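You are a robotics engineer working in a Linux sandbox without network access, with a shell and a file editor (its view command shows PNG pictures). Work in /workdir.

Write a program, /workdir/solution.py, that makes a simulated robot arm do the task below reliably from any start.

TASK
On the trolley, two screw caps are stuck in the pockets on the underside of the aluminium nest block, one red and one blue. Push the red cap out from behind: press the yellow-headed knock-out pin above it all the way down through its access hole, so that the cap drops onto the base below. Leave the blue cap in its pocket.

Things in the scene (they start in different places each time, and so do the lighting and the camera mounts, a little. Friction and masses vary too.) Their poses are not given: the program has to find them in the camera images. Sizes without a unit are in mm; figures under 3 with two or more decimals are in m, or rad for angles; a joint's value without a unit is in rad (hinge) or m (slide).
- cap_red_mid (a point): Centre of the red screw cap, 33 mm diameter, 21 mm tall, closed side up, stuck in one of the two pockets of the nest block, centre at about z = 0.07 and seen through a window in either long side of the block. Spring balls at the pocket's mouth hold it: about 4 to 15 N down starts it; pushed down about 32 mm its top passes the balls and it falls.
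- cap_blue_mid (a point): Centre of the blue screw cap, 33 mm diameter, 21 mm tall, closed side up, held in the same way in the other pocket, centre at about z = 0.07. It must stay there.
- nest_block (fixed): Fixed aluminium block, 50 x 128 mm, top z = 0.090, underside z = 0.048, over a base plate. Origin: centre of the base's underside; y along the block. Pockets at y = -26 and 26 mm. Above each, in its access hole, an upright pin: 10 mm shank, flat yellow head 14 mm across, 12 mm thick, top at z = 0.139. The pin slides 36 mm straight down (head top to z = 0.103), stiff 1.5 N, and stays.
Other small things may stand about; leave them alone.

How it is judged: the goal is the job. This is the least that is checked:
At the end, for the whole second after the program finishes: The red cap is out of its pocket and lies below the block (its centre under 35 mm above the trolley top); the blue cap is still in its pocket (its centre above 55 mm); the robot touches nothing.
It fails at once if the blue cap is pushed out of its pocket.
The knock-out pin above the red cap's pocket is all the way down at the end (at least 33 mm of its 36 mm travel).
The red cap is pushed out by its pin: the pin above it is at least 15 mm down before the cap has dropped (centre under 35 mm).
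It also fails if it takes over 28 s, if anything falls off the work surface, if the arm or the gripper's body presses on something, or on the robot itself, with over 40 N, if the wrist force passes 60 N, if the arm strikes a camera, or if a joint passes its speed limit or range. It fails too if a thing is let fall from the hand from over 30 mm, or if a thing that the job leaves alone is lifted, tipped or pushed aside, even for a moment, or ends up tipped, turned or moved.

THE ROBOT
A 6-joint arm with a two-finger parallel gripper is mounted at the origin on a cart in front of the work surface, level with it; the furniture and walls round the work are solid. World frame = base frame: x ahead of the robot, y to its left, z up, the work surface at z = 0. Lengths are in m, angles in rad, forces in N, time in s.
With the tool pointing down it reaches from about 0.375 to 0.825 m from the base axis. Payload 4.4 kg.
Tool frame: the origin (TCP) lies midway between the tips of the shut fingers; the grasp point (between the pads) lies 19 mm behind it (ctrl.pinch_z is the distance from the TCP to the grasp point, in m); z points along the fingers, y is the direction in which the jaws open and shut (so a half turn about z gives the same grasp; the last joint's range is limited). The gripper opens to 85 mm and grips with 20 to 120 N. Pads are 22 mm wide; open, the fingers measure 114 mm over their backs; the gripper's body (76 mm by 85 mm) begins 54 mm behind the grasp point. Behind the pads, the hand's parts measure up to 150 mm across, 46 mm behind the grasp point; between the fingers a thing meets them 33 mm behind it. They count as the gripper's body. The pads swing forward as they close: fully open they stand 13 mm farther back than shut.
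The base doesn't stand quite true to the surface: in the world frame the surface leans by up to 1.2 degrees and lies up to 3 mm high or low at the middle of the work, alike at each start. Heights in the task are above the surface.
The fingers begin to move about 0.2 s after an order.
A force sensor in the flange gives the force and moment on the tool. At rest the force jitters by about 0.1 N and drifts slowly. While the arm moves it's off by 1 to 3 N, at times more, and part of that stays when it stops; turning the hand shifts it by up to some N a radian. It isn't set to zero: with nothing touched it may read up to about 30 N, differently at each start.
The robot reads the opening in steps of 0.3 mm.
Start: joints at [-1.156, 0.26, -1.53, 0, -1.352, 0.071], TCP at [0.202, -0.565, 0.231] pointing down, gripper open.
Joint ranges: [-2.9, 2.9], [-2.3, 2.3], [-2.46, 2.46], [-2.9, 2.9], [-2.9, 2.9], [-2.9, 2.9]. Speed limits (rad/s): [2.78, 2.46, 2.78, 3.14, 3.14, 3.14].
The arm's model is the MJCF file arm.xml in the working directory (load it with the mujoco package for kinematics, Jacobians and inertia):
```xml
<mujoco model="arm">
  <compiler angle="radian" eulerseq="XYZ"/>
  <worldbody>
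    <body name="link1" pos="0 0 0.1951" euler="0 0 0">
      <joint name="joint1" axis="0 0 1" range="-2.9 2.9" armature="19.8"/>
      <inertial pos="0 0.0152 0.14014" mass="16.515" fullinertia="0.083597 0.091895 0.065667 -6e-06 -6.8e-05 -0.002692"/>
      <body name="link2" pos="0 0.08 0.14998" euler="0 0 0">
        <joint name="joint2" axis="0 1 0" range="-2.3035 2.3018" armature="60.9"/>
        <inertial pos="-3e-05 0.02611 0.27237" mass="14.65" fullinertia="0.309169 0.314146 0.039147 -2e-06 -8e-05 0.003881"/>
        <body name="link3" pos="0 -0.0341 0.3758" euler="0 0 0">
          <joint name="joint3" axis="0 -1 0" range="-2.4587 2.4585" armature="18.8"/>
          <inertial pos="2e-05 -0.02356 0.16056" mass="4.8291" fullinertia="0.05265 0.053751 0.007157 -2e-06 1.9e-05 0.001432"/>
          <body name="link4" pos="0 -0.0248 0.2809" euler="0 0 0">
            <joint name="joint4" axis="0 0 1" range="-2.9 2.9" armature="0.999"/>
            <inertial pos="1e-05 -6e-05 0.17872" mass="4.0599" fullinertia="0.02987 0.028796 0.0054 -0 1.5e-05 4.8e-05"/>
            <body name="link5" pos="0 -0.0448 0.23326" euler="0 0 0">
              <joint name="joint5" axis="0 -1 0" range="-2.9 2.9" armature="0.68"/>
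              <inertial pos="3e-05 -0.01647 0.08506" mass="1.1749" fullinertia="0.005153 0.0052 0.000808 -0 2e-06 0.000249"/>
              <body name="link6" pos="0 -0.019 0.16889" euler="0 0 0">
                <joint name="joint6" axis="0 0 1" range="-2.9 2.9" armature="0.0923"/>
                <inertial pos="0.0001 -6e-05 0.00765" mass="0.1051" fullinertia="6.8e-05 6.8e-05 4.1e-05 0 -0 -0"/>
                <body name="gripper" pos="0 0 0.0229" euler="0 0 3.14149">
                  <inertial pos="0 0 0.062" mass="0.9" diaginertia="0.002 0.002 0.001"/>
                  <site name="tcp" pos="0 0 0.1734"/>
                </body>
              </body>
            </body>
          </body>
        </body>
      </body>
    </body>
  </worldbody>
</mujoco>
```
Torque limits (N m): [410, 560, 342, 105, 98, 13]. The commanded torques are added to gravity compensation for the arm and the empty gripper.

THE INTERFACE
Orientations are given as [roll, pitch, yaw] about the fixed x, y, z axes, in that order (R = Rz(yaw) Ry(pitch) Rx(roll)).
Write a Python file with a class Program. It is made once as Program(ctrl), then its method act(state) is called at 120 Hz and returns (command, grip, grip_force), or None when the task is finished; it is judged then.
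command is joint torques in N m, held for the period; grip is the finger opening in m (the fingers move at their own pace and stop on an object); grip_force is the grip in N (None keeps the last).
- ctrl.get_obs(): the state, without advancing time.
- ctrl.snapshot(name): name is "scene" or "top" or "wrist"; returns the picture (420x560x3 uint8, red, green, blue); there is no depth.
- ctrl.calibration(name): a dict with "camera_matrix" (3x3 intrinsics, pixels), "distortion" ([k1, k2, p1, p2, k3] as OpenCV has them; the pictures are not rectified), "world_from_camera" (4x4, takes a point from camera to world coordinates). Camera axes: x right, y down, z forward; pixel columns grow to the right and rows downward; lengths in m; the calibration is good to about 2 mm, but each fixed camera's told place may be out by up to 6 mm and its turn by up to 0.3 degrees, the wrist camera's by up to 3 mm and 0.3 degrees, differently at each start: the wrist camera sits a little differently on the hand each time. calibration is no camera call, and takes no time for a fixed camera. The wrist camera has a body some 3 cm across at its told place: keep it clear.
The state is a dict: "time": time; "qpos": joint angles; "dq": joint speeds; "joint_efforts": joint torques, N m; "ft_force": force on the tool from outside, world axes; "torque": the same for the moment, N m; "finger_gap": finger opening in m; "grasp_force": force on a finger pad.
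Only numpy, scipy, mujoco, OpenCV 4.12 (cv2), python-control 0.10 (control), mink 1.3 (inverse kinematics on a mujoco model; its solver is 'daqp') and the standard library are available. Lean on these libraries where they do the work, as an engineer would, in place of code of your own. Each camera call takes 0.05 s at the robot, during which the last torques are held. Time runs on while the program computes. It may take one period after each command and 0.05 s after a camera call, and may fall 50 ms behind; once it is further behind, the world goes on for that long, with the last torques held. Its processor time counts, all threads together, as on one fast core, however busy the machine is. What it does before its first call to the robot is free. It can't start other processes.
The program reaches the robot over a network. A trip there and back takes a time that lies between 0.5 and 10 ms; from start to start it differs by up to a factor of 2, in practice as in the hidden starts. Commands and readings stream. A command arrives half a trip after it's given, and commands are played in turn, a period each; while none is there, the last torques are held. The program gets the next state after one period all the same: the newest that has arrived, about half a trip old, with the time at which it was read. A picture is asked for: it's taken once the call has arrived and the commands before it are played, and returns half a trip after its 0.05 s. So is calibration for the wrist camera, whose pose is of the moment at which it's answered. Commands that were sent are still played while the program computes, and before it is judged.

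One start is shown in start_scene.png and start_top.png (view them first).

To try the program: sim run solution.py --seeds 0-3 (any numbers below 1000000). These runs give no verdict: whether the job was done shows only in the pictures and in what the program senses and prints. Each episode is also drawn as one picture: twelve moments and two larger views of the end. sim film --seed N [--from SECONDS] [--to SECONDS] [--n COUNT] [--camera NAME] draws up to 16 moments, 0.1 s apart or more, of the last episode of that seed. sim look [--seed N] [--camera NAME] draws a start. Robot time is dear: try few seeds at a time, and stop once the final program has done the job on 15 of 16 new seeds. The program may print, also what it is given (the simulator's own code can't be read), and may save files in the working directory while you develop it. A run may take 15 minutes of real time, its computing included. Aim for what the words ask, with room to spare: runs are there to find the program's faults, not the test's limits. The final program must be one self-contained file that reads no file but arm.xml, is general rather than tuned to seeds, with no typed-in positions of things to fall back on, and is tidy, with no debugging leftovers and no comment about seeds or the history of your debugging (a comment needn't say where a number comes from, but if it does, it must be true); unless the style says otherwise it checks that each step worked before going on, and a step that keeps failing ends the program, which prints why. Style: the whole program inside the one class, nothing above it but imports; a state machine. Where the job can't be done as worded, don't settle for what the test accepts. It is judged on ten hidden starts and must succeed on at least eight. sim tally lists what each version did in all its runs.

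View /workdir/start_scene.png

View /workdir/start_top.png

```bash
cd /workdir; ls -la; sim --help; sim run --help; sim look --help
```

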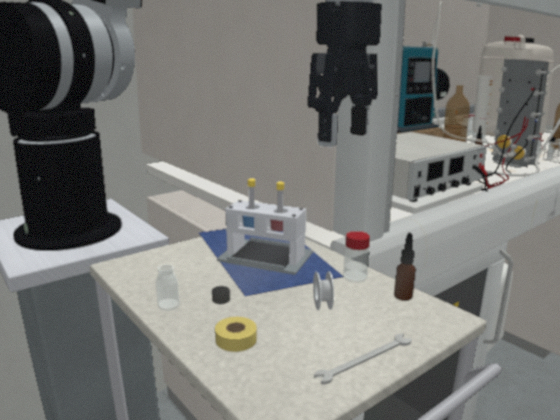

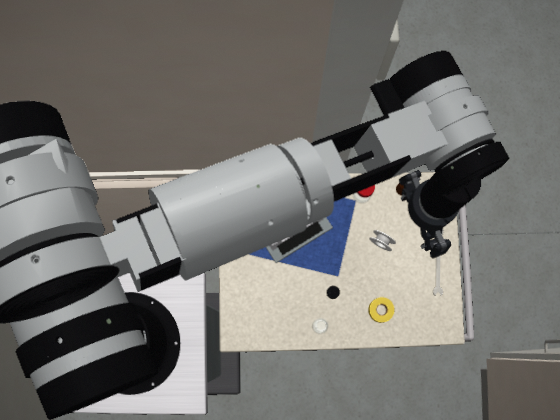

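```text
total 676
drwxr-xr-x  3 agent agent   4096 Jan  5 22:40 .
drwxr-xr-x 23 root  root    4096 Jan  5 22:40 ..
-rw-r--r--  1 agent agent   2074 Jan  1  1970 arm.xml
drwxr-xr-x  2 agent agent   4096 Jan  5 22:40 pics
-rw-r--r--  1 agent agent 378303 Jan  1  1970 start_scene.png
-rw-r--r--  1 agent agent 291852 Jan  1  1970 start_top.png
usage: sim [-h] {run,look,film,tally} ...

positional arguments:
  {run,look,film,tally}

options:
  -h, --help            show this help message and exit
usage: sim run [-h] [--seeds SEEDS] [--film] program

positional arguments:
  program

options:
  -h, --help     show this help message and exit
  --seeds SEEDS
  --film
usage: sim look [-h] [--seed SEED] [--camera CAMERA]

options:
  -h, --help       show this help message and exit
  --seed SEED
  --camera CAMERA
```

```bash
cd /workdir; for s in 1 2 3; do sim look --seed $s; done; sim look --seed 1 --camera wrist; sim film --help; sim tally; ls pics; nproc
```

```text
picture: /workdir/pics/look_1.png
picture: /workdir/pics/look_2.png
picture: /workdir/pics/look_3.png
picture: /workdir/pics/look_4.png
usage: sim film [-h] [--seed SEED] [--from START] [--to STOP] [--n N]
                [--camera CAMERA]

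options:
  -h, --help       show this help message and exit
  --seed SEED
  --from START
  --to STOP
  --n N
  --camera CAMERA
no runs yet
look_1.png
look_2.png
look_3.png
look_4.png
4
```

View /workdir/pics/look_1.png

View /workdir/pics/look_2.png

View /workdir/pics/look_3.png

View /workdir/pics/look_4.png

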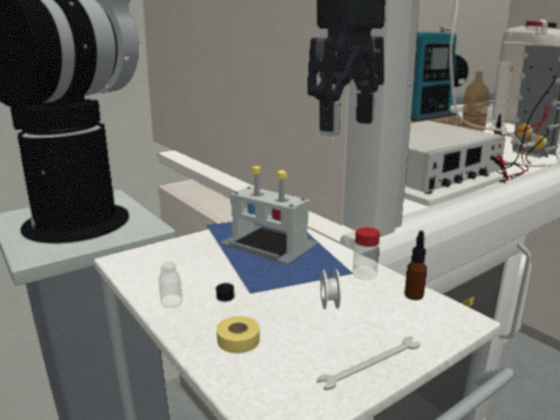

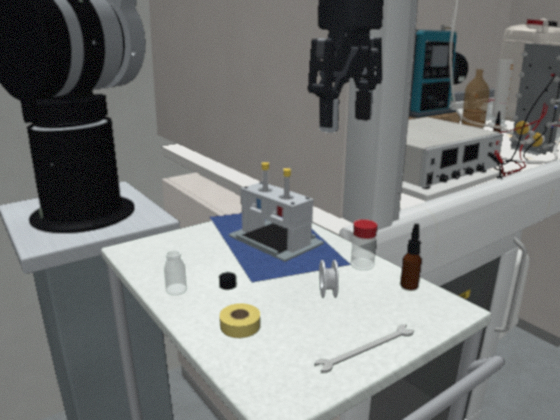

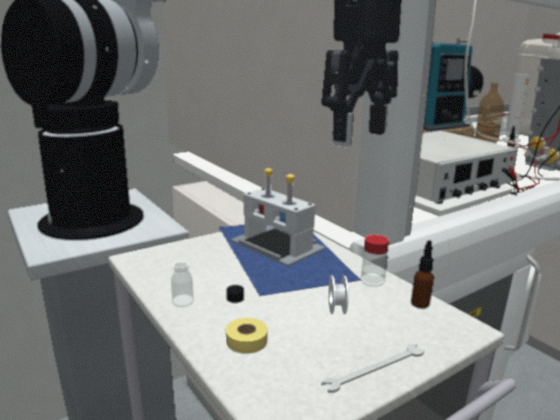

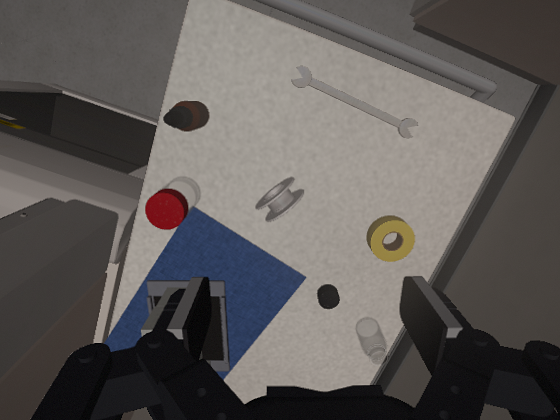

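```bash
cd /workdir; mkdir -p dev; cat > dev/probe.py <<'E'
import numpy as np, pickle, time
class Program:
    def __init__(s, ctrl):
        s.c=ctrl
    def act(s, st):
        np.set_printoptions(precision=4,suppress=True)
        d={'st':st}
        for n in ('scene','top','wrist'):
            d[n]=(s.c.snapshot(n), s.c.calibration(n)); print(n,d[n][1])
        print(st, s.c.pinch_z)
        pickle.dump(d,open('/workdir/dev/probe_%d.pkl'%(time.time()*1000),'wb'))
        return None
E
sim run dev/probe.py --seeds 1-2; ls dev
```

```text
seed 1: ran (1.45 s)
  peaks (forces smoothed over 0.04 s; joint_speed as a share of its limit): {'wrist_N': 0.04, 'joint_speed': 0.0}
  printed:
    scene {'camera_matrix': array([[492.16  ,   0.    , 277.8699],
           [  0.    , 492.16  , 207.9634],
           [  0.    ,   0.    ,   1.    ]]), 'distortion': array([-0.1317,  0.    ,  0.    ,  0.    ,  0.    ]), 'world_from_camera': array([[ 0.8089, -0.2097,  0.5493, -0.1952],
           [-0.5877, -0.2598,  0.7662, -0.9802],
           [-0.018 , -0.9426, -0.3334,  0.3476],
           [ 0.    ,  0.    ,  0.    ,  1.    ]])}
    top {'camera_matrix': array([[651.0788,   0.    , 287.1089],
           [  0.    , 651.0788, 213.8972],
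           [  0.    ,   0.    ,   1.    ]]), 'distortion': array([-0.2354,  0.    ,  0.    ,  0.    ,  0.    ]), 'world_from_camera': array([[-0.0191, -0.9867,  0.1614,  0.0204],
           [-0.9997,  0.0215,  0.0133, -0.3541],
           [-0.0166, -0.1611, -0.9868,  1.3559],
           [ 0.    ,  0.    ,  0.    ,  1.    ]])}
    wrist {'camera_matrix': array([[335.2628,   0.    , 278.818 ],
           [  0.    , 335.2628, 207.8453],
           [  0.    ,   0.    ,   1.    ]]), 'distortion': array([-0.037,  0.   ,  0.   ,  0.   ,  0.   ]), 'world_from_camera': array([[-0.9415, -0.3188, -0.1093,  0.2446],
           [-0.3371,  0.8907,  0.3051, -0.6378],
           [ 0.    ,  0.3241, -0.946 ,  0.3722],
           [ 0.    ,  0.    ,  0.    ,  1.    ]])}
    {'time': 0.0, 'qpos': array([-1.1558,  0.2605, -1.5305,  0.0001, -1.3517,  0.0713]), 'dq': array([-0.0002,  0.0002, -0.0009, -0.    ,  0.0011,  0.0009]), 'joint_efforts': array([ -0.5986, -55.1558,  36.2332,  -1.3548,   0.0926,   0.0302]), 'ft_force': array([  1.9779, -13.0068,  -5.8485]), 'torque': array([ 0.0361, -0.0014,  0.0236]), 'grasp_force': 0.0, 'finger_gap': 0.085272} 0.0187
seed 2: ran (1.45 s)
  peaks (forces smoothed over 0.04 s; joint_speed as a share of its limit): {'wrist_N': 0.04, 'joint_speed': 0.0}
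  printed:
    scene {'camera_matrix': array([[492.16  ,   0.    , 277.8699],
           [  0.    , 492.16  , 207.9634],
           [  0.    ,   0.    ,   1.    ]]), 'distortion': array([-0.1317,  0.    ,  0.    ,  0.    ,  0.    ]), 'world_from_camera': array([[ 0.8127, -0.2077,  0.5445, -0.216 ],
           [-0.5826, -0.2723,  0.7658, -0.999 ],
           [-0.0108, -0.9395, -0.3423,  0.3532],
           [ 0.    ,  0.    ,  0.    ,  1.    ]])}
    top {'camera_matrix': array([[651.0788,   0.    , 287.1089],
           [  0.    , 651.0788, 213.8972],
           [  0.    ,   0.    ,   1.    ]]), 'distortion': array([-0.2354,  0.    ,  0.    ,  0.    ,  0.    ]), 'world_from_camera': array([[-0.0291, -0.9831,  0.1808,  0.0067],
           [-0.9992,  0.0337,  0.0226, -0.3622],
           [-0.0283, -0.18  , -0.9833,  1.3847],
           [ 0.    ,  0.    ,  0.    ,  1.    ]])}
    wrist {'camera_matrix': array([[335.2628,   0.    , 278.818 ],
           [  0.    , 335.2628, 207.8453],
           [  0.    ,   0.    ,   1.    ]]), 'distortion': array([-0.037,  0.   ,  0.   ,  0.   ,  0.   ]), 'world_from_camera': array([[-0.9415, -0.3188, -0.1093,  0.2446],
           [-0.3371,  0.8907,  0.3051, -0.6378],
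           [ 0.    ,  0.3241, -0.946 ,  0.3722],
           [ 0.    ,  0.    ,  0.    ,  1.    ]])}
    {'time': 0.0, 'qpos': array([-1.1558,  0.2605, -1.5304,  0.0001, -1.3517,  0.0713]), 'dq': array([-0.0003, -0.0004,  0.0007,  0.0004,  0.0006, -0.0008]), 'joint_efforts': array([ -0.6056, -55.1843,  36.2159,  -1.3602,   0.0598,  -0.0233]), 'ft_force': array([ -0.5333,  -4.875 , -19.4813]), 'torque': array([ 0.1116, -0.2931,  0.0711]), 'grasp_force': 0.0, 'finger_gap': 0.085272} 0.0187
2 run
probe.py
probe_1799215415654.pkl
probe_1799215415710.pkl
```

```bash
cd /workdir; cat > dev/a.py <<'E'
import numpy as np,pickle,glob,cv2,mujoco
np.set_printoptions(precision=4,suppress=True)
m=mujoco.MjModel.from_xml_path('arm.xml');dd=mujoco.MjData(m)
out=[]
for f in sorted(glob.glob('dev/probe_*.pkl')):
    d=pickle.load(open(f,'rb'))
    dd.qpos[:]=d['st']['qpos'];mujoco.mj_forward(m,dd)
    T=np.eye(4);T[:3,:3]=dd.site_xmat[0].reshape(3,3);T[:3,3]=dd.site_xpos[0]
    print(T);print(np.linalg.inv(T)@d['wrist'][1]['world_from_camera'])
    im,c=d['scene']
    h=cv2.cvtColor(im,cv2.COLOR_RGB2HSV)
    k=cv2.inRange(h,(18,110,70),(35,255,255))
    n,l,s,ce=cv2.connectedComponentsWithStats(k)
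    for i in range(1,n):
        u=cv2.undistortPoints(ce[i][None,None],c['camera_matrix'],c['distortion'])[0,0]
        W=c['world_from_camera'];r=W[:3,:3]@np.r_[u,1]
        if s[i,4]>8:print(s[i],W[:3,3]+r*(0.133-W[2,3])/r[2])
    out.append(cv2.resize(im[150:280,205:345],None,fx=5,fy=5,interpolation=cv2.INTER_NEAREST))
cv2.imwrite('dev/v.png',np.hstack(out)[...,::-1])
M=np.zeros((6,6));mujoco.mj_fullM(m,M,dd.qM) if hasattr(dd,'qM') else None
print(M,mujoco.__version__)
E
python3 dev/a.py
```

View /workdir/dev/v.png

```text
[[ 0.3371 -0.9415 -0.0004  0.2021]
 [-0.9415 -0.3371  0.001  -0.5646]
 [-0.0011 -0.     -1.      0.2307]
 [ 0.      0.      0.      1.    ]]
[[-0.     -0.9464 -0.3231  0.0831]
 [ 1.     -0.      0.     -0.0154]
 [-0.     -0.3231  0.9464 -0.1416]
 [ 0.      0.      0.      1.    ]]
[516 121  13  13 101] [ 0.9543 -0.399   0.133 ]
[533 133   9  13  85] [ 0.8497 -0.4941  0.133 ]
[262 162   7   8  48] [ 0.2406 -0.3198  0.133 ]
[284 168   7   8  46] [ 0.2465 -0.3746  0.133 ]
[460 290  10   8  50] [ 0.137  -0.7897  0.133 ]
[221 305  38  32 864] [-0.0457 -0.7043  0.133 ]
[[ 0.3371 -0.9415 -0.0004  0.2021]
 [-0.9415 -0.3371  0.001  -0.5646]
 [-0.0011  0.     -1.      0.2307]
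 [ 0.      0.      0.      1.    ]]
[[-0.     -0.9464 -0.3231  0.0831]
 [ 1.     -0.      0.     -0.0154]
 [-0.     -0.3231  0.9464 -0.1416]
 [ 0.      0.      0.      1.    ]]
[517 123  10   7  44] [ 1.0027 -0.3732  0.133 ]
[525 129   5   8  31] [ 0.9306 -0.4251  0.133 ]
[517 131   7   7  28] [ 0.904  -0.4228  0.133 ]
[535 135  10  14 100] [ 0.8469 -0.4975  0.133 ]
[253 166   7   8  52] [ 0.2439 -0.3065  0.133 ]
[278 171   7   8  53] [ 0.2582 -0.3585  0.133 ]
[463 296  11  10  62] [ 0.1454 -0.7828  0.133 ]
[ 218  318   40   34 1015] [-0.0362 -0.7029  0.133 ]
Traceback (most recent call last):
  File "/workdir/dev/a.py", line 20, in <module>
    M=np.zeros((6,6));mujoco.mj_fullM(m,M,dd.qM) if hasattr(dd,'qM') else None
                      ~~~~~~~~~~~~~~~^^^^^^^^^^^
TypeError: mj_fullM(): incompatible function arguments. The following argument types are supported:
    1. (m: mujoco._structs.MjModel, d: mujoco._structs.MjData, dst: typing.Annotated[numpy.typing.NDArray[numpy.float64], "[m, n]", "flags.writeable", "flags.c_contiguous"]) -> None

Invoked with: <mujoco._structs.MjModel object at 0x7fdcbbd80470>, array([[0., 0., 0., 0., 0., 0.],
       [0., 0., 0., 0., 0., 0.],
       [0., 0., 0., 0., 0., 0.],
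       [0., 0., 0., 0., 0., 0.],
       [0., 0., 0., 0., 0., 0.],
       [0., 0., 0., 0., 0., 0.]]), array([22.5506, 65.5216, -0.4557, 20.5955, -1.7265,  0.0129,  1.0863,
       -0.0749,  0.077 ,  0.1998,  0.757 , -0.0048,  0.1158,  0.0102,
        0.0148,  0.0933, -0.    ,  0.0002, -0.    , -0.    , -0.001 ])
```

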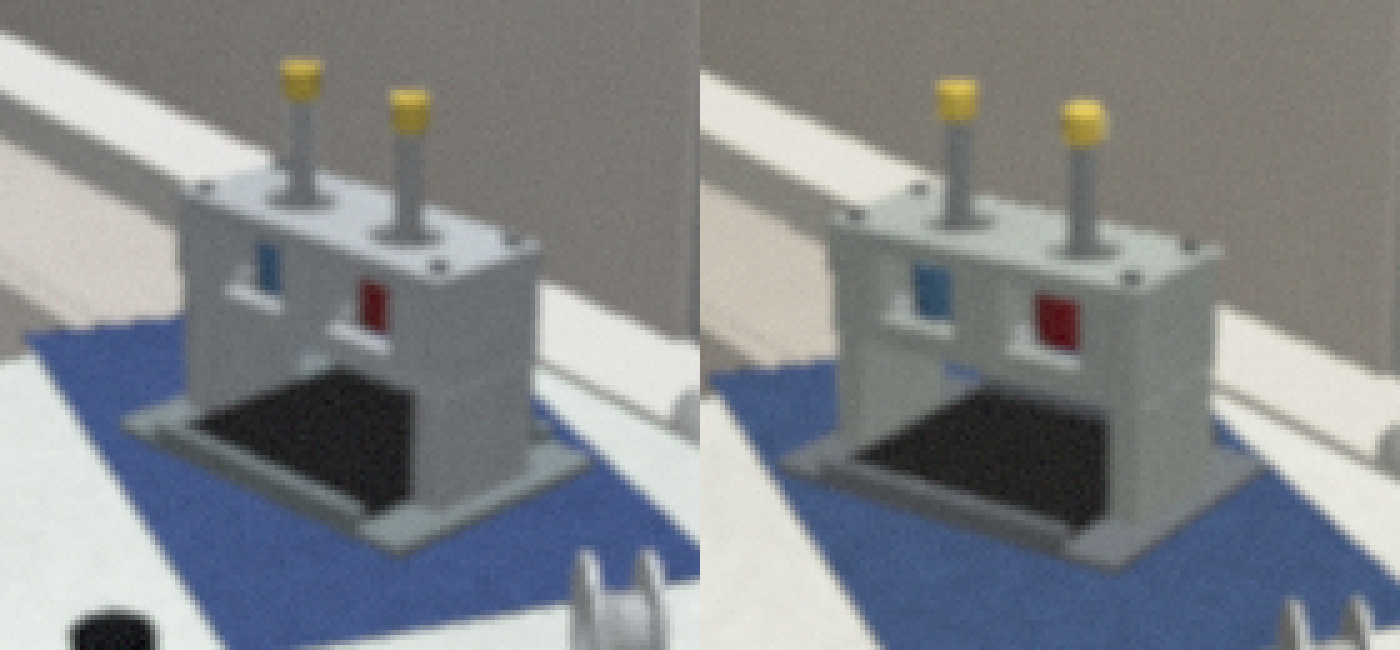

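```bash
cd /workdir; cat > dev/b.py <<'E'
import numpy as np,pickle,glob,cv2
d=pickle.load(open(sorted(glob.glob('dev/probe_*.pkl'))[1],'rb'))
out=[]
for n in ('scene','top','wrist'):
    im,c=d[n]; im=cv2.resize(im,None,fx=2,fy=2,interpolation=cv2.INTER_CUBIC)
    if n=='wrist': im=(255*(im/255.)**.6).astype('u1')
    W=np.linalg.inv(c['world_from_camera'])
    def P(p):
        p=np.array(p,float)@W[:3,:3].T+W[:3,3]; p=p[(p[:,2]>.05)&(np.abs(p[:,:2]).max(1)<.9*p[:,2])]
        return (cv2.projectPoints(p,np.zeros(3),np.zeros(3),c['camera_matrix'],c['distortion'])[0][:,0]*2+.5).astype(np.int32)
    for x,col in ((.3,(0,255,0)),(.4,(255,0,0)),(.5,(255,0,255))):
        for u in P([[x,y,0] for y in np.arange(-.8,.3,.1)]): cv2.circle(im,tuple(map(int,u)),3,col,-1)
    out.append(im)
out.append(0*im)
cv2.imwrite('dev/v.png',np.vstack([np.hstack(out[:2]),np.hstack(out[2:])])[...,::-1])
E
python3 dev/b.py
```

View /workdir/dev/v.png

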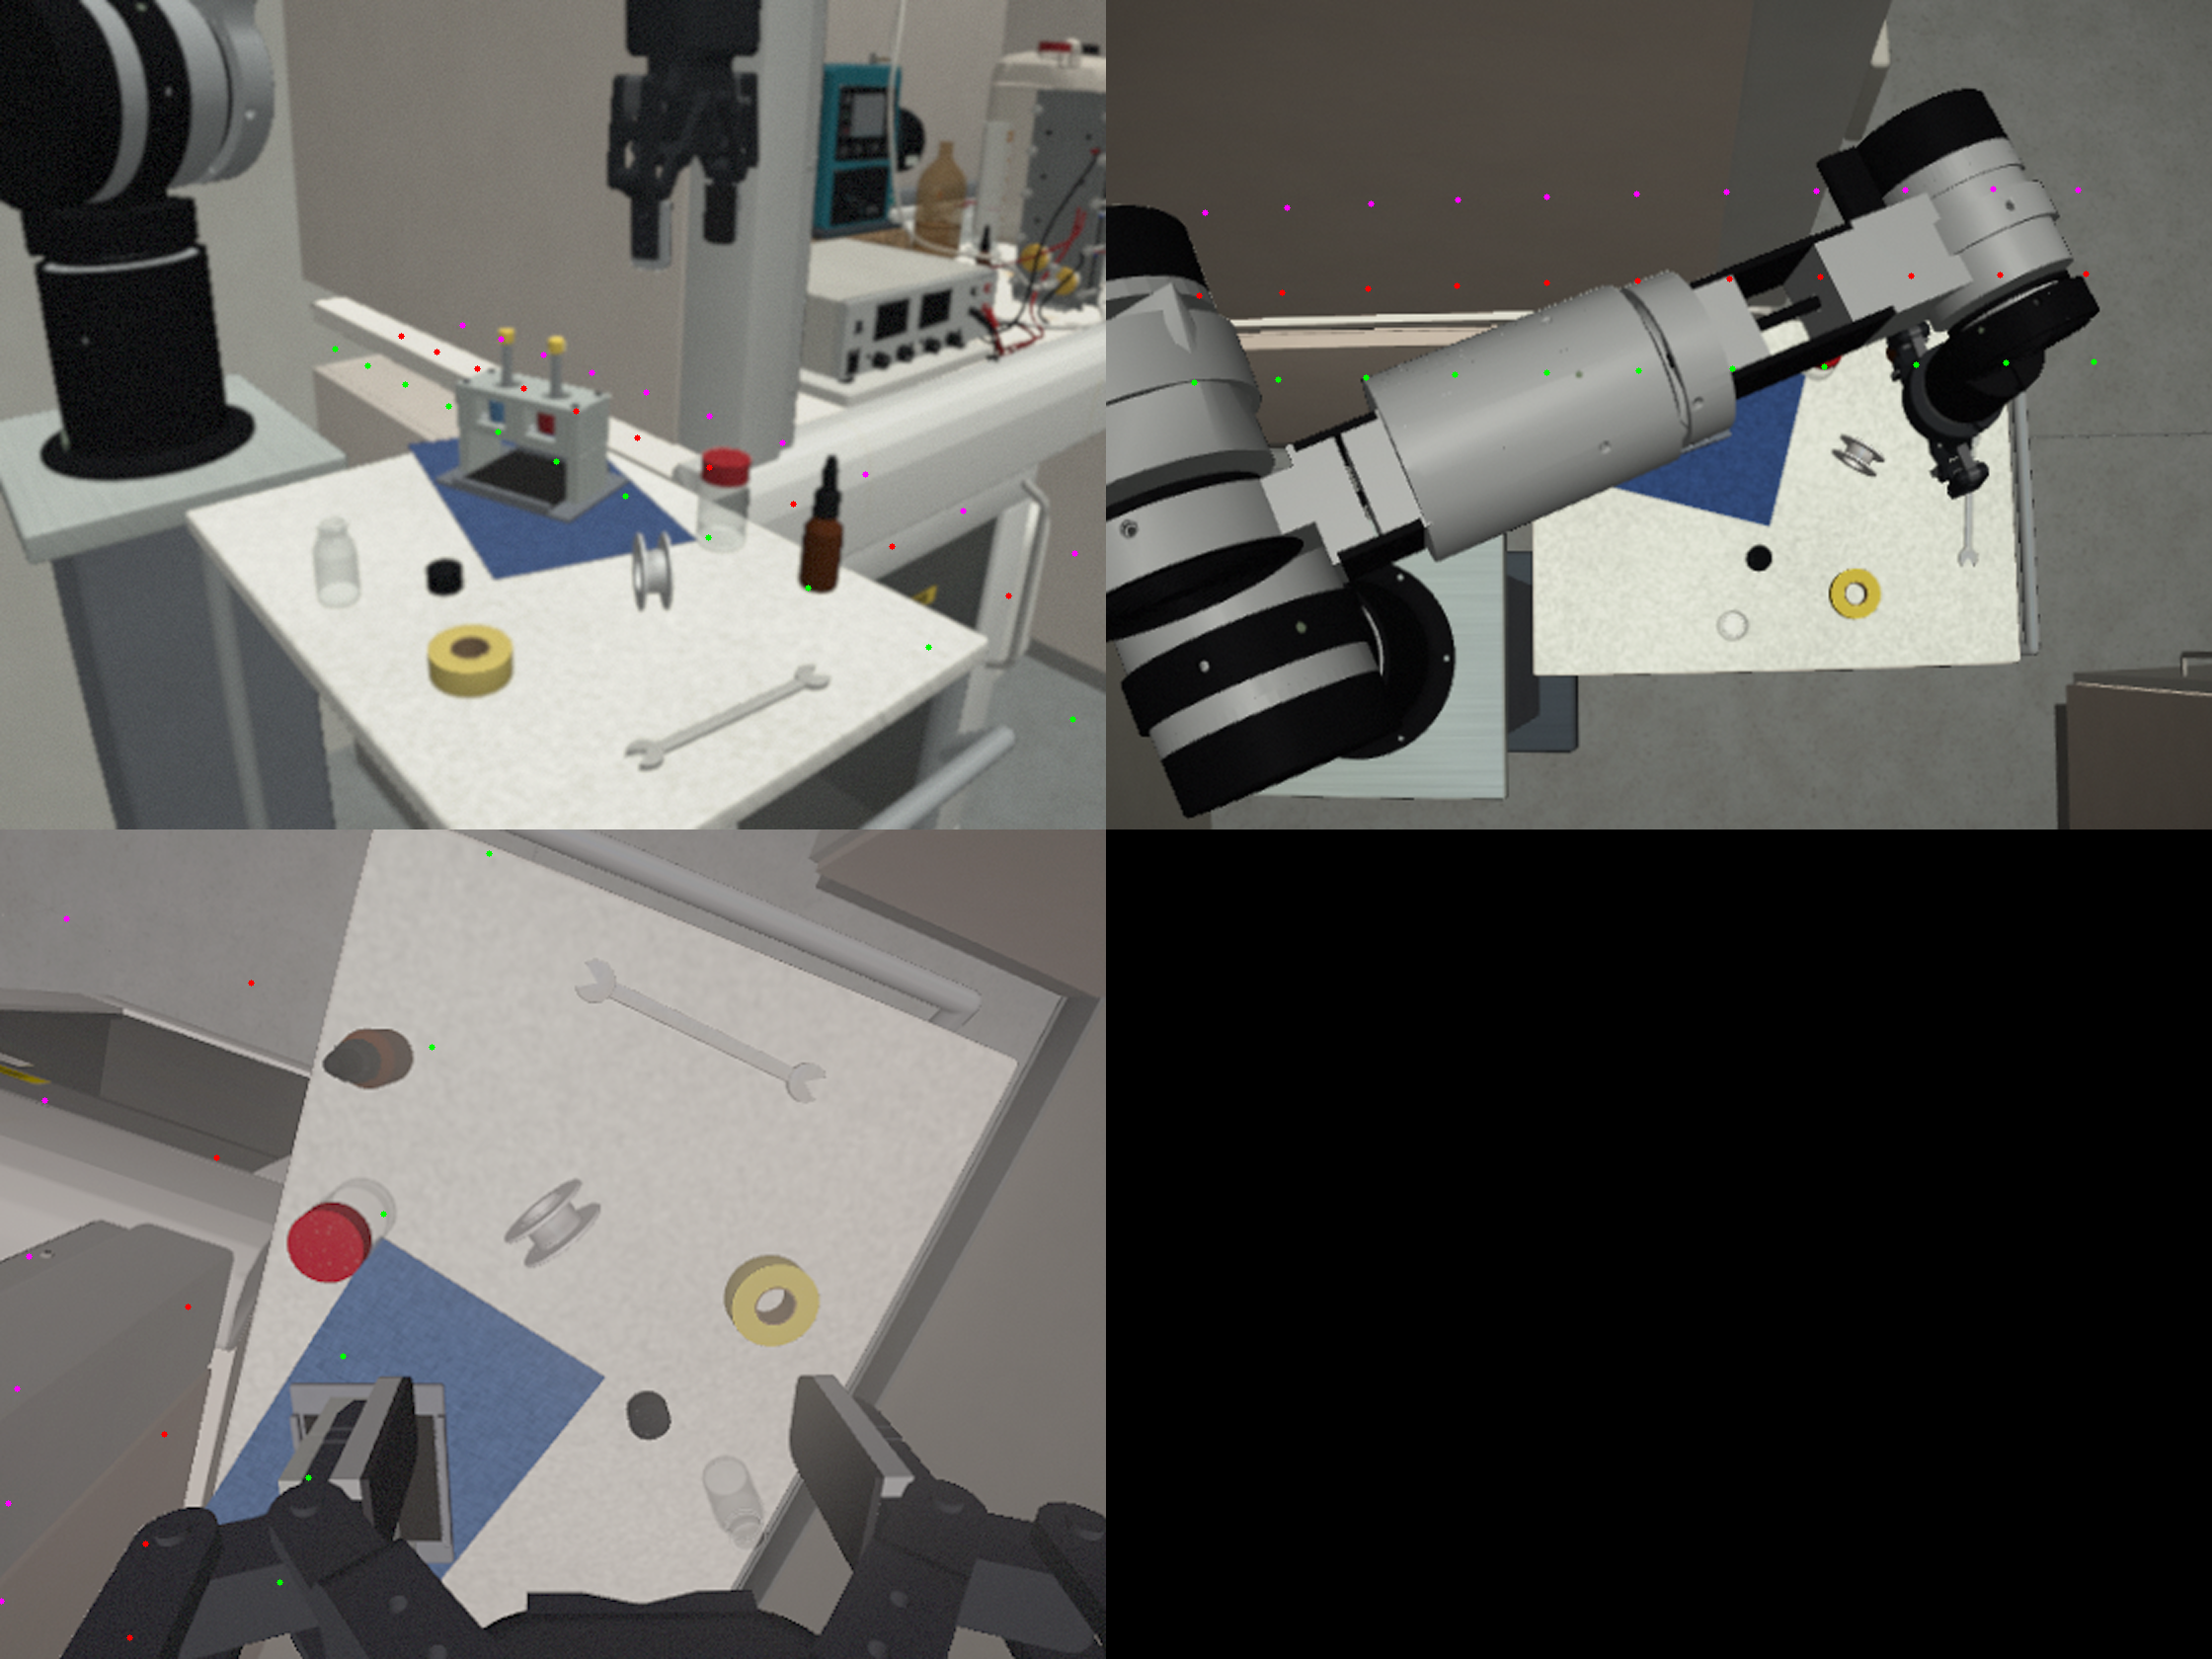

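```bash
cd /workdir; cat > dev/c.py <<'E'
import numpy as np,pickle,glob,cv2
d=pickle.load(open(sorted(glob.glob('dev/probe_*.pkl'))[1],'rb'))
def crop(n,x0,y0,w=180,h=150,k=5,g=.7):
    im=cv2.resize(d[n][0][y0:y0+h,x0:x0+w],None,fx=k,fy=k,interpolation=cv2.INTER_CUBIC)
    im=(255*(im/255.)**g).astype('u1')
    for x in range(0,w,20):
        for y in range(0,h,20): cv2.circle(im,(x*k+2,y*k+2),2,(255,0,0),-1)
        cv2.putText(im,str(x0+x),(x*k,14),0,.45,(0,200,0))
    for y in range(20,h,20): cv2.putText(im,str(y0+y),(4,y*k),0,.45,(0,200,0))
    return im
cv2.imwrite('dev/v.png',np.vstack([np.hstack([crop('top',330,20),crop('scene',280,140,g=1.6)]),np.hstack([crop('wrist',0,180),crop('scene',120,90,g=1.4)])])[...,::-1])
E
python3 dev/c.py
```

View /workdir/dev/v.png

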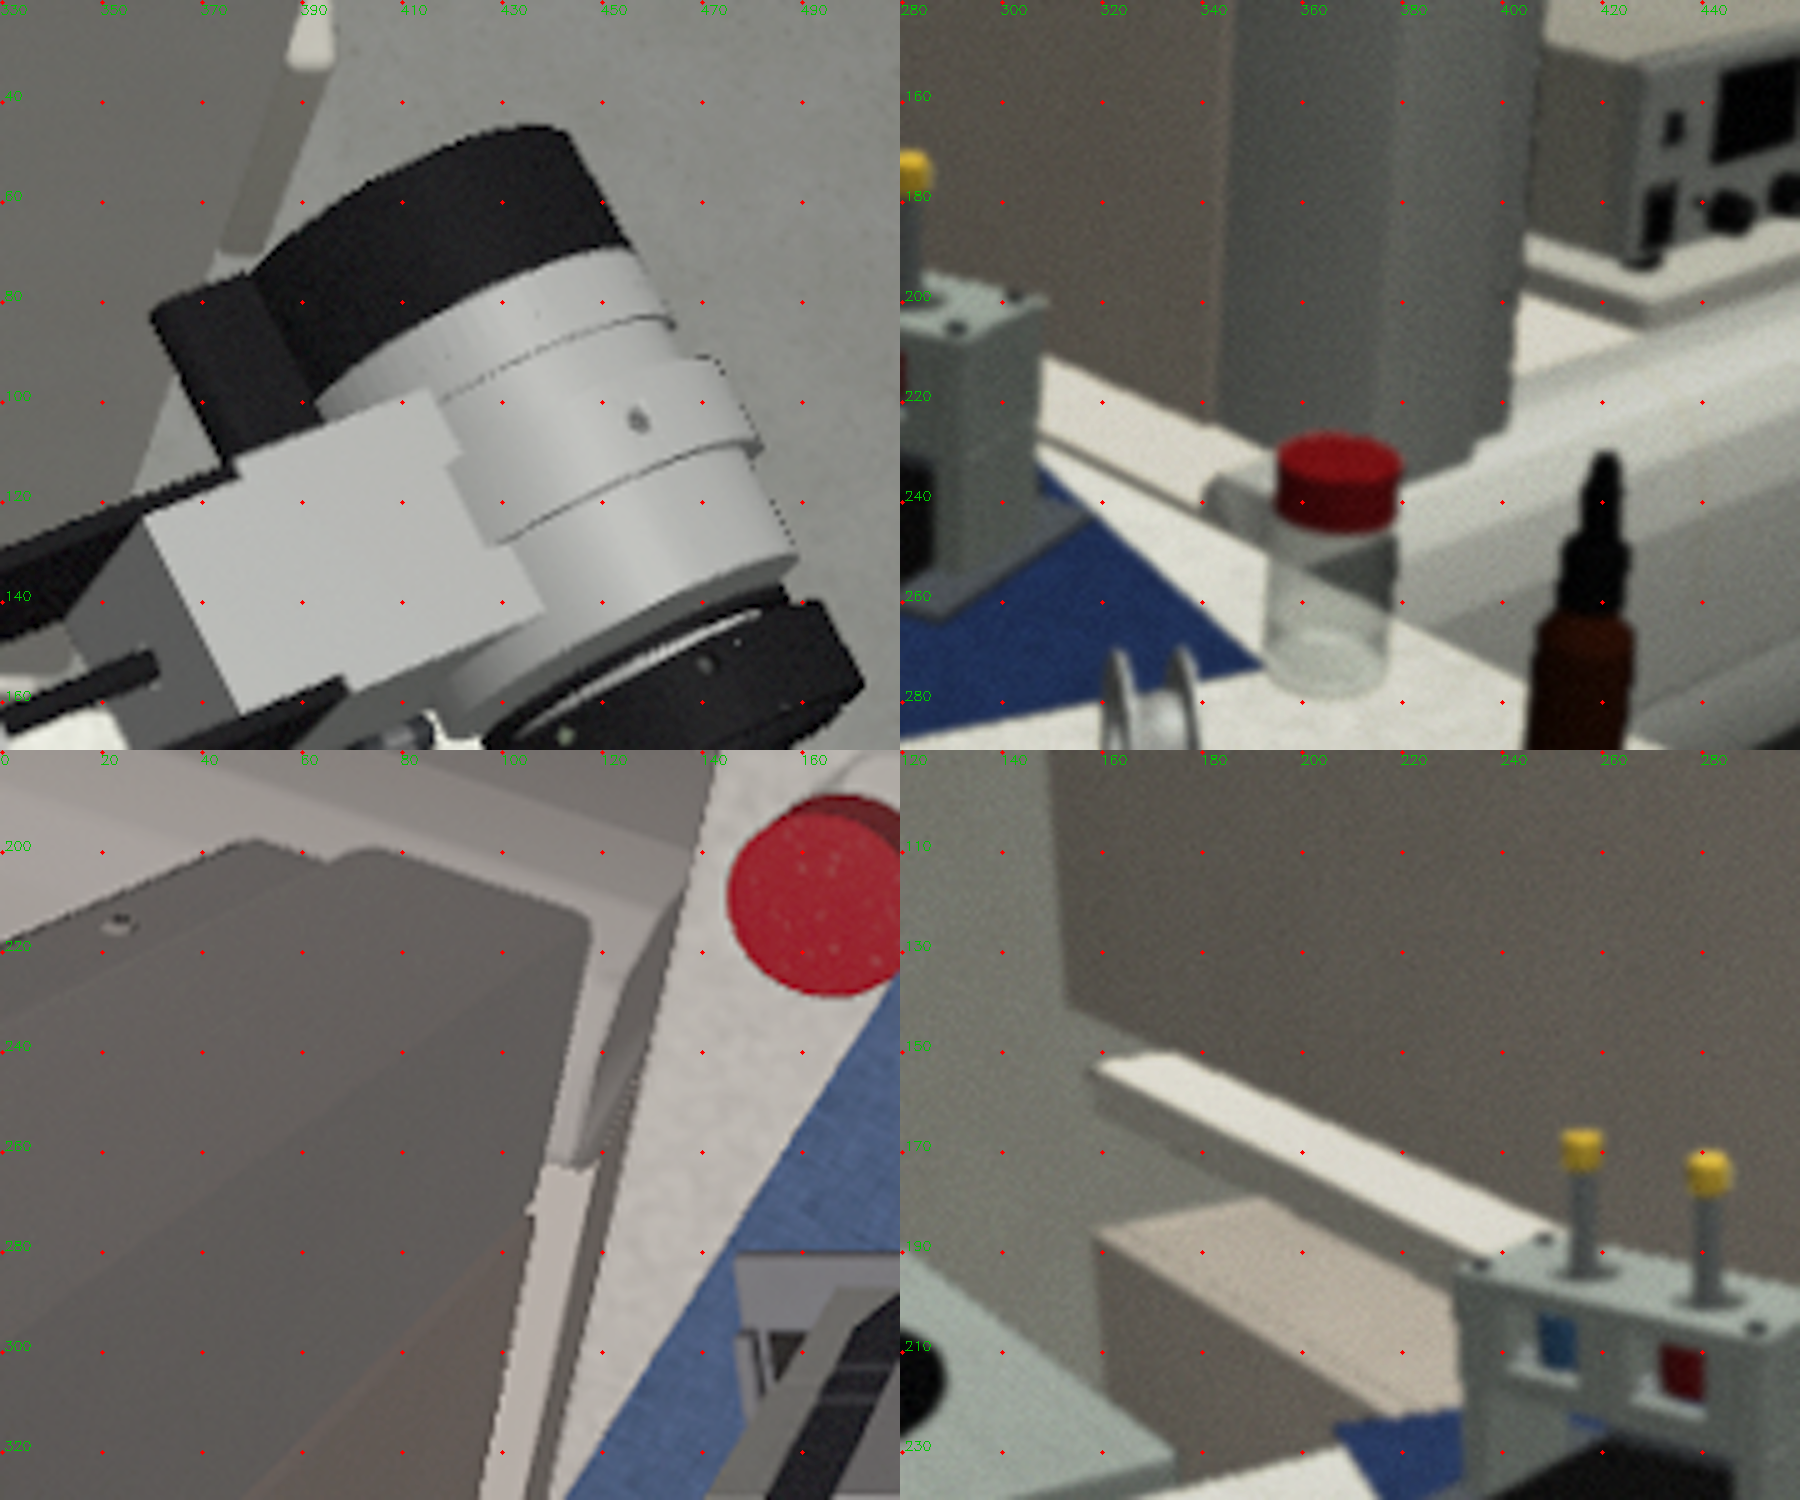

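```bash
cd /workdir; cat > dev/d.py <<'E'
import numpy as np,pickle,glob,cv2,mujoco
from scipy.optimize import least_squares
from scipy.spatial.transform import Rotation as Ro
np.set_printoptions(precision=3,suppress=True)
d=pickle.load(open(sorted(glob.glob('dev/probe_*.pkl'))[1],'rb'))
def ray(n,u):
    c=d[n][1];u=cv2.undistortPoints(np.array([[u]],float),c['camera_matrix'],c['distortion'])[0,0]
    W=c['world_from_camera'];r=W[:3,:3]@np.r_[u,1];return W[:3,3],r/np.linalg.norm(r)
def tri(*rs):
    A=[np.eye(3)-np.outer(r,r) for o,r in rs];p=np.linalg.solve(sum(A),sum(a@o for a,(o,r) in zip(A,rs)));return p,np.linalg.norm(A[0]@(p-rs[0][0]))
print('pillar/wall',tri(ray('scene',(343,225)),ray('wrist',(105,272))))
print('pillar corner',tri(ray('scene',(375,238)),ray('wrist',(118,214))))
print('ledge',tri(ray('scene',(341,237)),ray('wrist',(118,263))))
m=mujoco.MjModel.from_xml_path('arm.xml');dd=mujoco.MjData(m)
q0=d['st']['qpos'];dd.qpos[:]=q0;mujoco.mj_forward(m,dd)
p5=dd.xpos[5].copy();a5=dd.xmat[5].reshape(3,3)[:,1].copy();print(p5,a5)
for u in((442,45),(456,69),(489,131),(360,83)):
    o,r=ray('top',u);s=np.linalg.lstsq(np.c_[a5,-r],o-p5,rcond=None)[0];print('axial',s[0],'rad',np.linalg.norm(p5+a5*s[0]-o-r*s[1]))
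for p in([.202,-.565,.23],[.25,-.31,.103],[.25,-.37,.103],[.28,-.31,.103],[.22,-.29,.103]):
  for tx,ty in((0,0),(10,0),(15,0),(20,0),(15,10),(10,10)):
    R=(Ro.from_euler('y',-tx,degrees=True)*Ro.from_euler('x',ty,degrees=True)*Ro.from_euler('xyz',[np.pi,0,-np.pi/2]))
    def f(q):
        dd.qpos[:]=q;mujoco.mj_kinematics(m,dd);return np.r_[dd.site_xpos[0]-p,(Ro.from_matrix(dd.site_xmat[0].reshape(3,3))*R.inv()).as_rotvec()]
    q=least_squares(f,q0).x;f(q);a=dd.xmat[5].reshape(3,3)[:,1]
    print(p,tx,ty,q,'housing x %.3f'%(dd.xpos[5][0]+.135*a[0]+.05*np.sqrt(1-a[0]**2)))
E
python3 dev/d.py
```

```text
pillar/wall (array([ 0.372, -0.383,  0.025]), np.float64(0.0023601624113027313))
pillar corner (array([ 0.371, -0.462,  0.026]), np.float64(0.0026417773972650196))
ledge (array([ 0.367, -0.385,  0.004]), np.float64(0.001962763977268781))
[ 0.22  -0.557  0.596] [0.915 0.403 0.   ]
axial 0.12671986811920358 rad 0.04108005087114822
axial 0.09112601583951323 rad 0.04173658957893975
axial 0.003832215494467677 rad 0.04113853833469326
axial 0.13343148384744674 rad 0.07255750872849571
[0.202, -0.565, 0.23] 0 0 [-1.156  0.261 -1.532 -0.    -1.349  0.415] housing x 0.363
[0.202, -0.565, 0.23] 10 0 [-1.258  0.217 -1.573  0.172 -1.301  0.271] housing x 0.300
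[0.202, -0.565, 0.23] 15 0 [-1.312  0.204 -1.591  0.264 -1.288  0.192] housing x 0.269
[0.202, -0.565, 0.23] 20 0 [-1.367  0.198 -1.606  0.357 -1.283  0.111] housing x 0.239
[0.202, -0.565, 0.23] 15 10 [-1.336  0.37  -1.397  0.293 -1.493  0.171] housing x 0.271
[0.202, -0.565, 0.23] 10 10 [-1.288  0.381 -1.378  0.215 -1.506  0.24 ] housing x 0.301
[0.25, -0.31, 0.103] 0 0 [-0.785 -0.144 -2.22  -0.    -1.066  0.786] housing x 0.394
[0.25, -0.31, 0.103] 10 0 [-0.913 -0.247 -2.298  0.165 -0.989  0.574] housing x 0.342
[0.25, -0.31, 0.103] 15 0 [-0.989 -0.283 -2.329  0.266 -0.966  0.444] housing x 0.314
[0.25, -0.31, 0.103] 20 0 [-1.073 -0.308 -2.356  0.377 -0.956  0.3  ] housing x 0.285
[0.25, -0.31, 0.103] 15 10 [-1.077 -0.095 -2.173  0.347 -1.122  0.31 ] housing x 0.318
[0.25, -0.31, 0.103] 10 10 [-1.008 -0.07  -2.145  0.264 -1.138  0.427] housing x 0.347
[0.25, -0.37, 0.103] 0 0 [-0.881 -0.009 -2.093 -0.    -1.057  0.69 ] housing x 0.401
[0.25, -0.37, 0.103] 10 0 [-1.003 -0.089 -2.16   0.177 -0.983  0.476] housing x 0.346
[0.25, -0.37, 0.103] 15 0 [-1.073 -0.115 -2.187  0.281 -0.961  0.349] housing x 0.316
[0.25, -0.37, 0.103] 20 0 [-1.148 -0.13  -2.209  0.393 -0.952  0.211] housing x 0.286
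[0.25, -0.37, 0.103] 15 10 [-1.139  0.056 -2.025  0.342 -1.137  0.252] housing x 0.318
[0.25, -0.37, 0.103] 10 10 [-1.076  0.075 -2.     0.258 -1.153  0.364] housing x 0.348
[0.28, -0.31, 0.103] 0 0 [-0.734 -0.088 -2.169  0.    -1.06   0.837] housing x 0.420
[0.28, -0.31, 0.103] 10 0 [-0.85  -0.195 -2.257  0.159 -0.97   0.638] housing x 0.369
[0.28, -0.31, 0.103] 15 0 [-0.919 -0.236 -2.293  0.258 -0.939  0.514] housing x 0.342
[0.28, -0.31, 0.103] 20 0 [-0.996 -0.266 -2.325  0.369 -0.921  0.374] housing x 0.314
[0.28, -0.31, 0.103] 15 10 [-1.014 -0.06  -2.14   0.353 -1.101  0.367] housing x 0.347
[0.28, -0.31, 0.103] 10 10 [-0.95  -0.031 -2.106  0.27  -1.123  0.482] housing x 0.375
[0.22, -0.29, 0.103] 0 0 [-0.804 -0.249 -2.308  0.    -1.083  0.767] housing x 0.366
[0.22, -0.29, 0.103] 10 0 [-0.948 -0.355 -2.379  0.166 -1.021  0.542] housing x 0.313
[0.22, -0.29, 0.103] 15 0 [-1.034 -0.391 -2.408  0.267 -1.006  0.407] housing x 0.285
[0.22, -0.29, 0.103] 20 0 [-1.128 -0.413 -2.43   0.375 -1.003  0.258] housing x 0.256
[0.22, -0.29, 0.103] 15 10 [-1.122 -0.182 -2.251  0.342 -1.144  0.272] housing x 0.288
[0.22, -0.29, 0.103] 10 10 [-1.046 -0.16  -2.226  0.26  -1.155  0.394] housing x 0.318
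```

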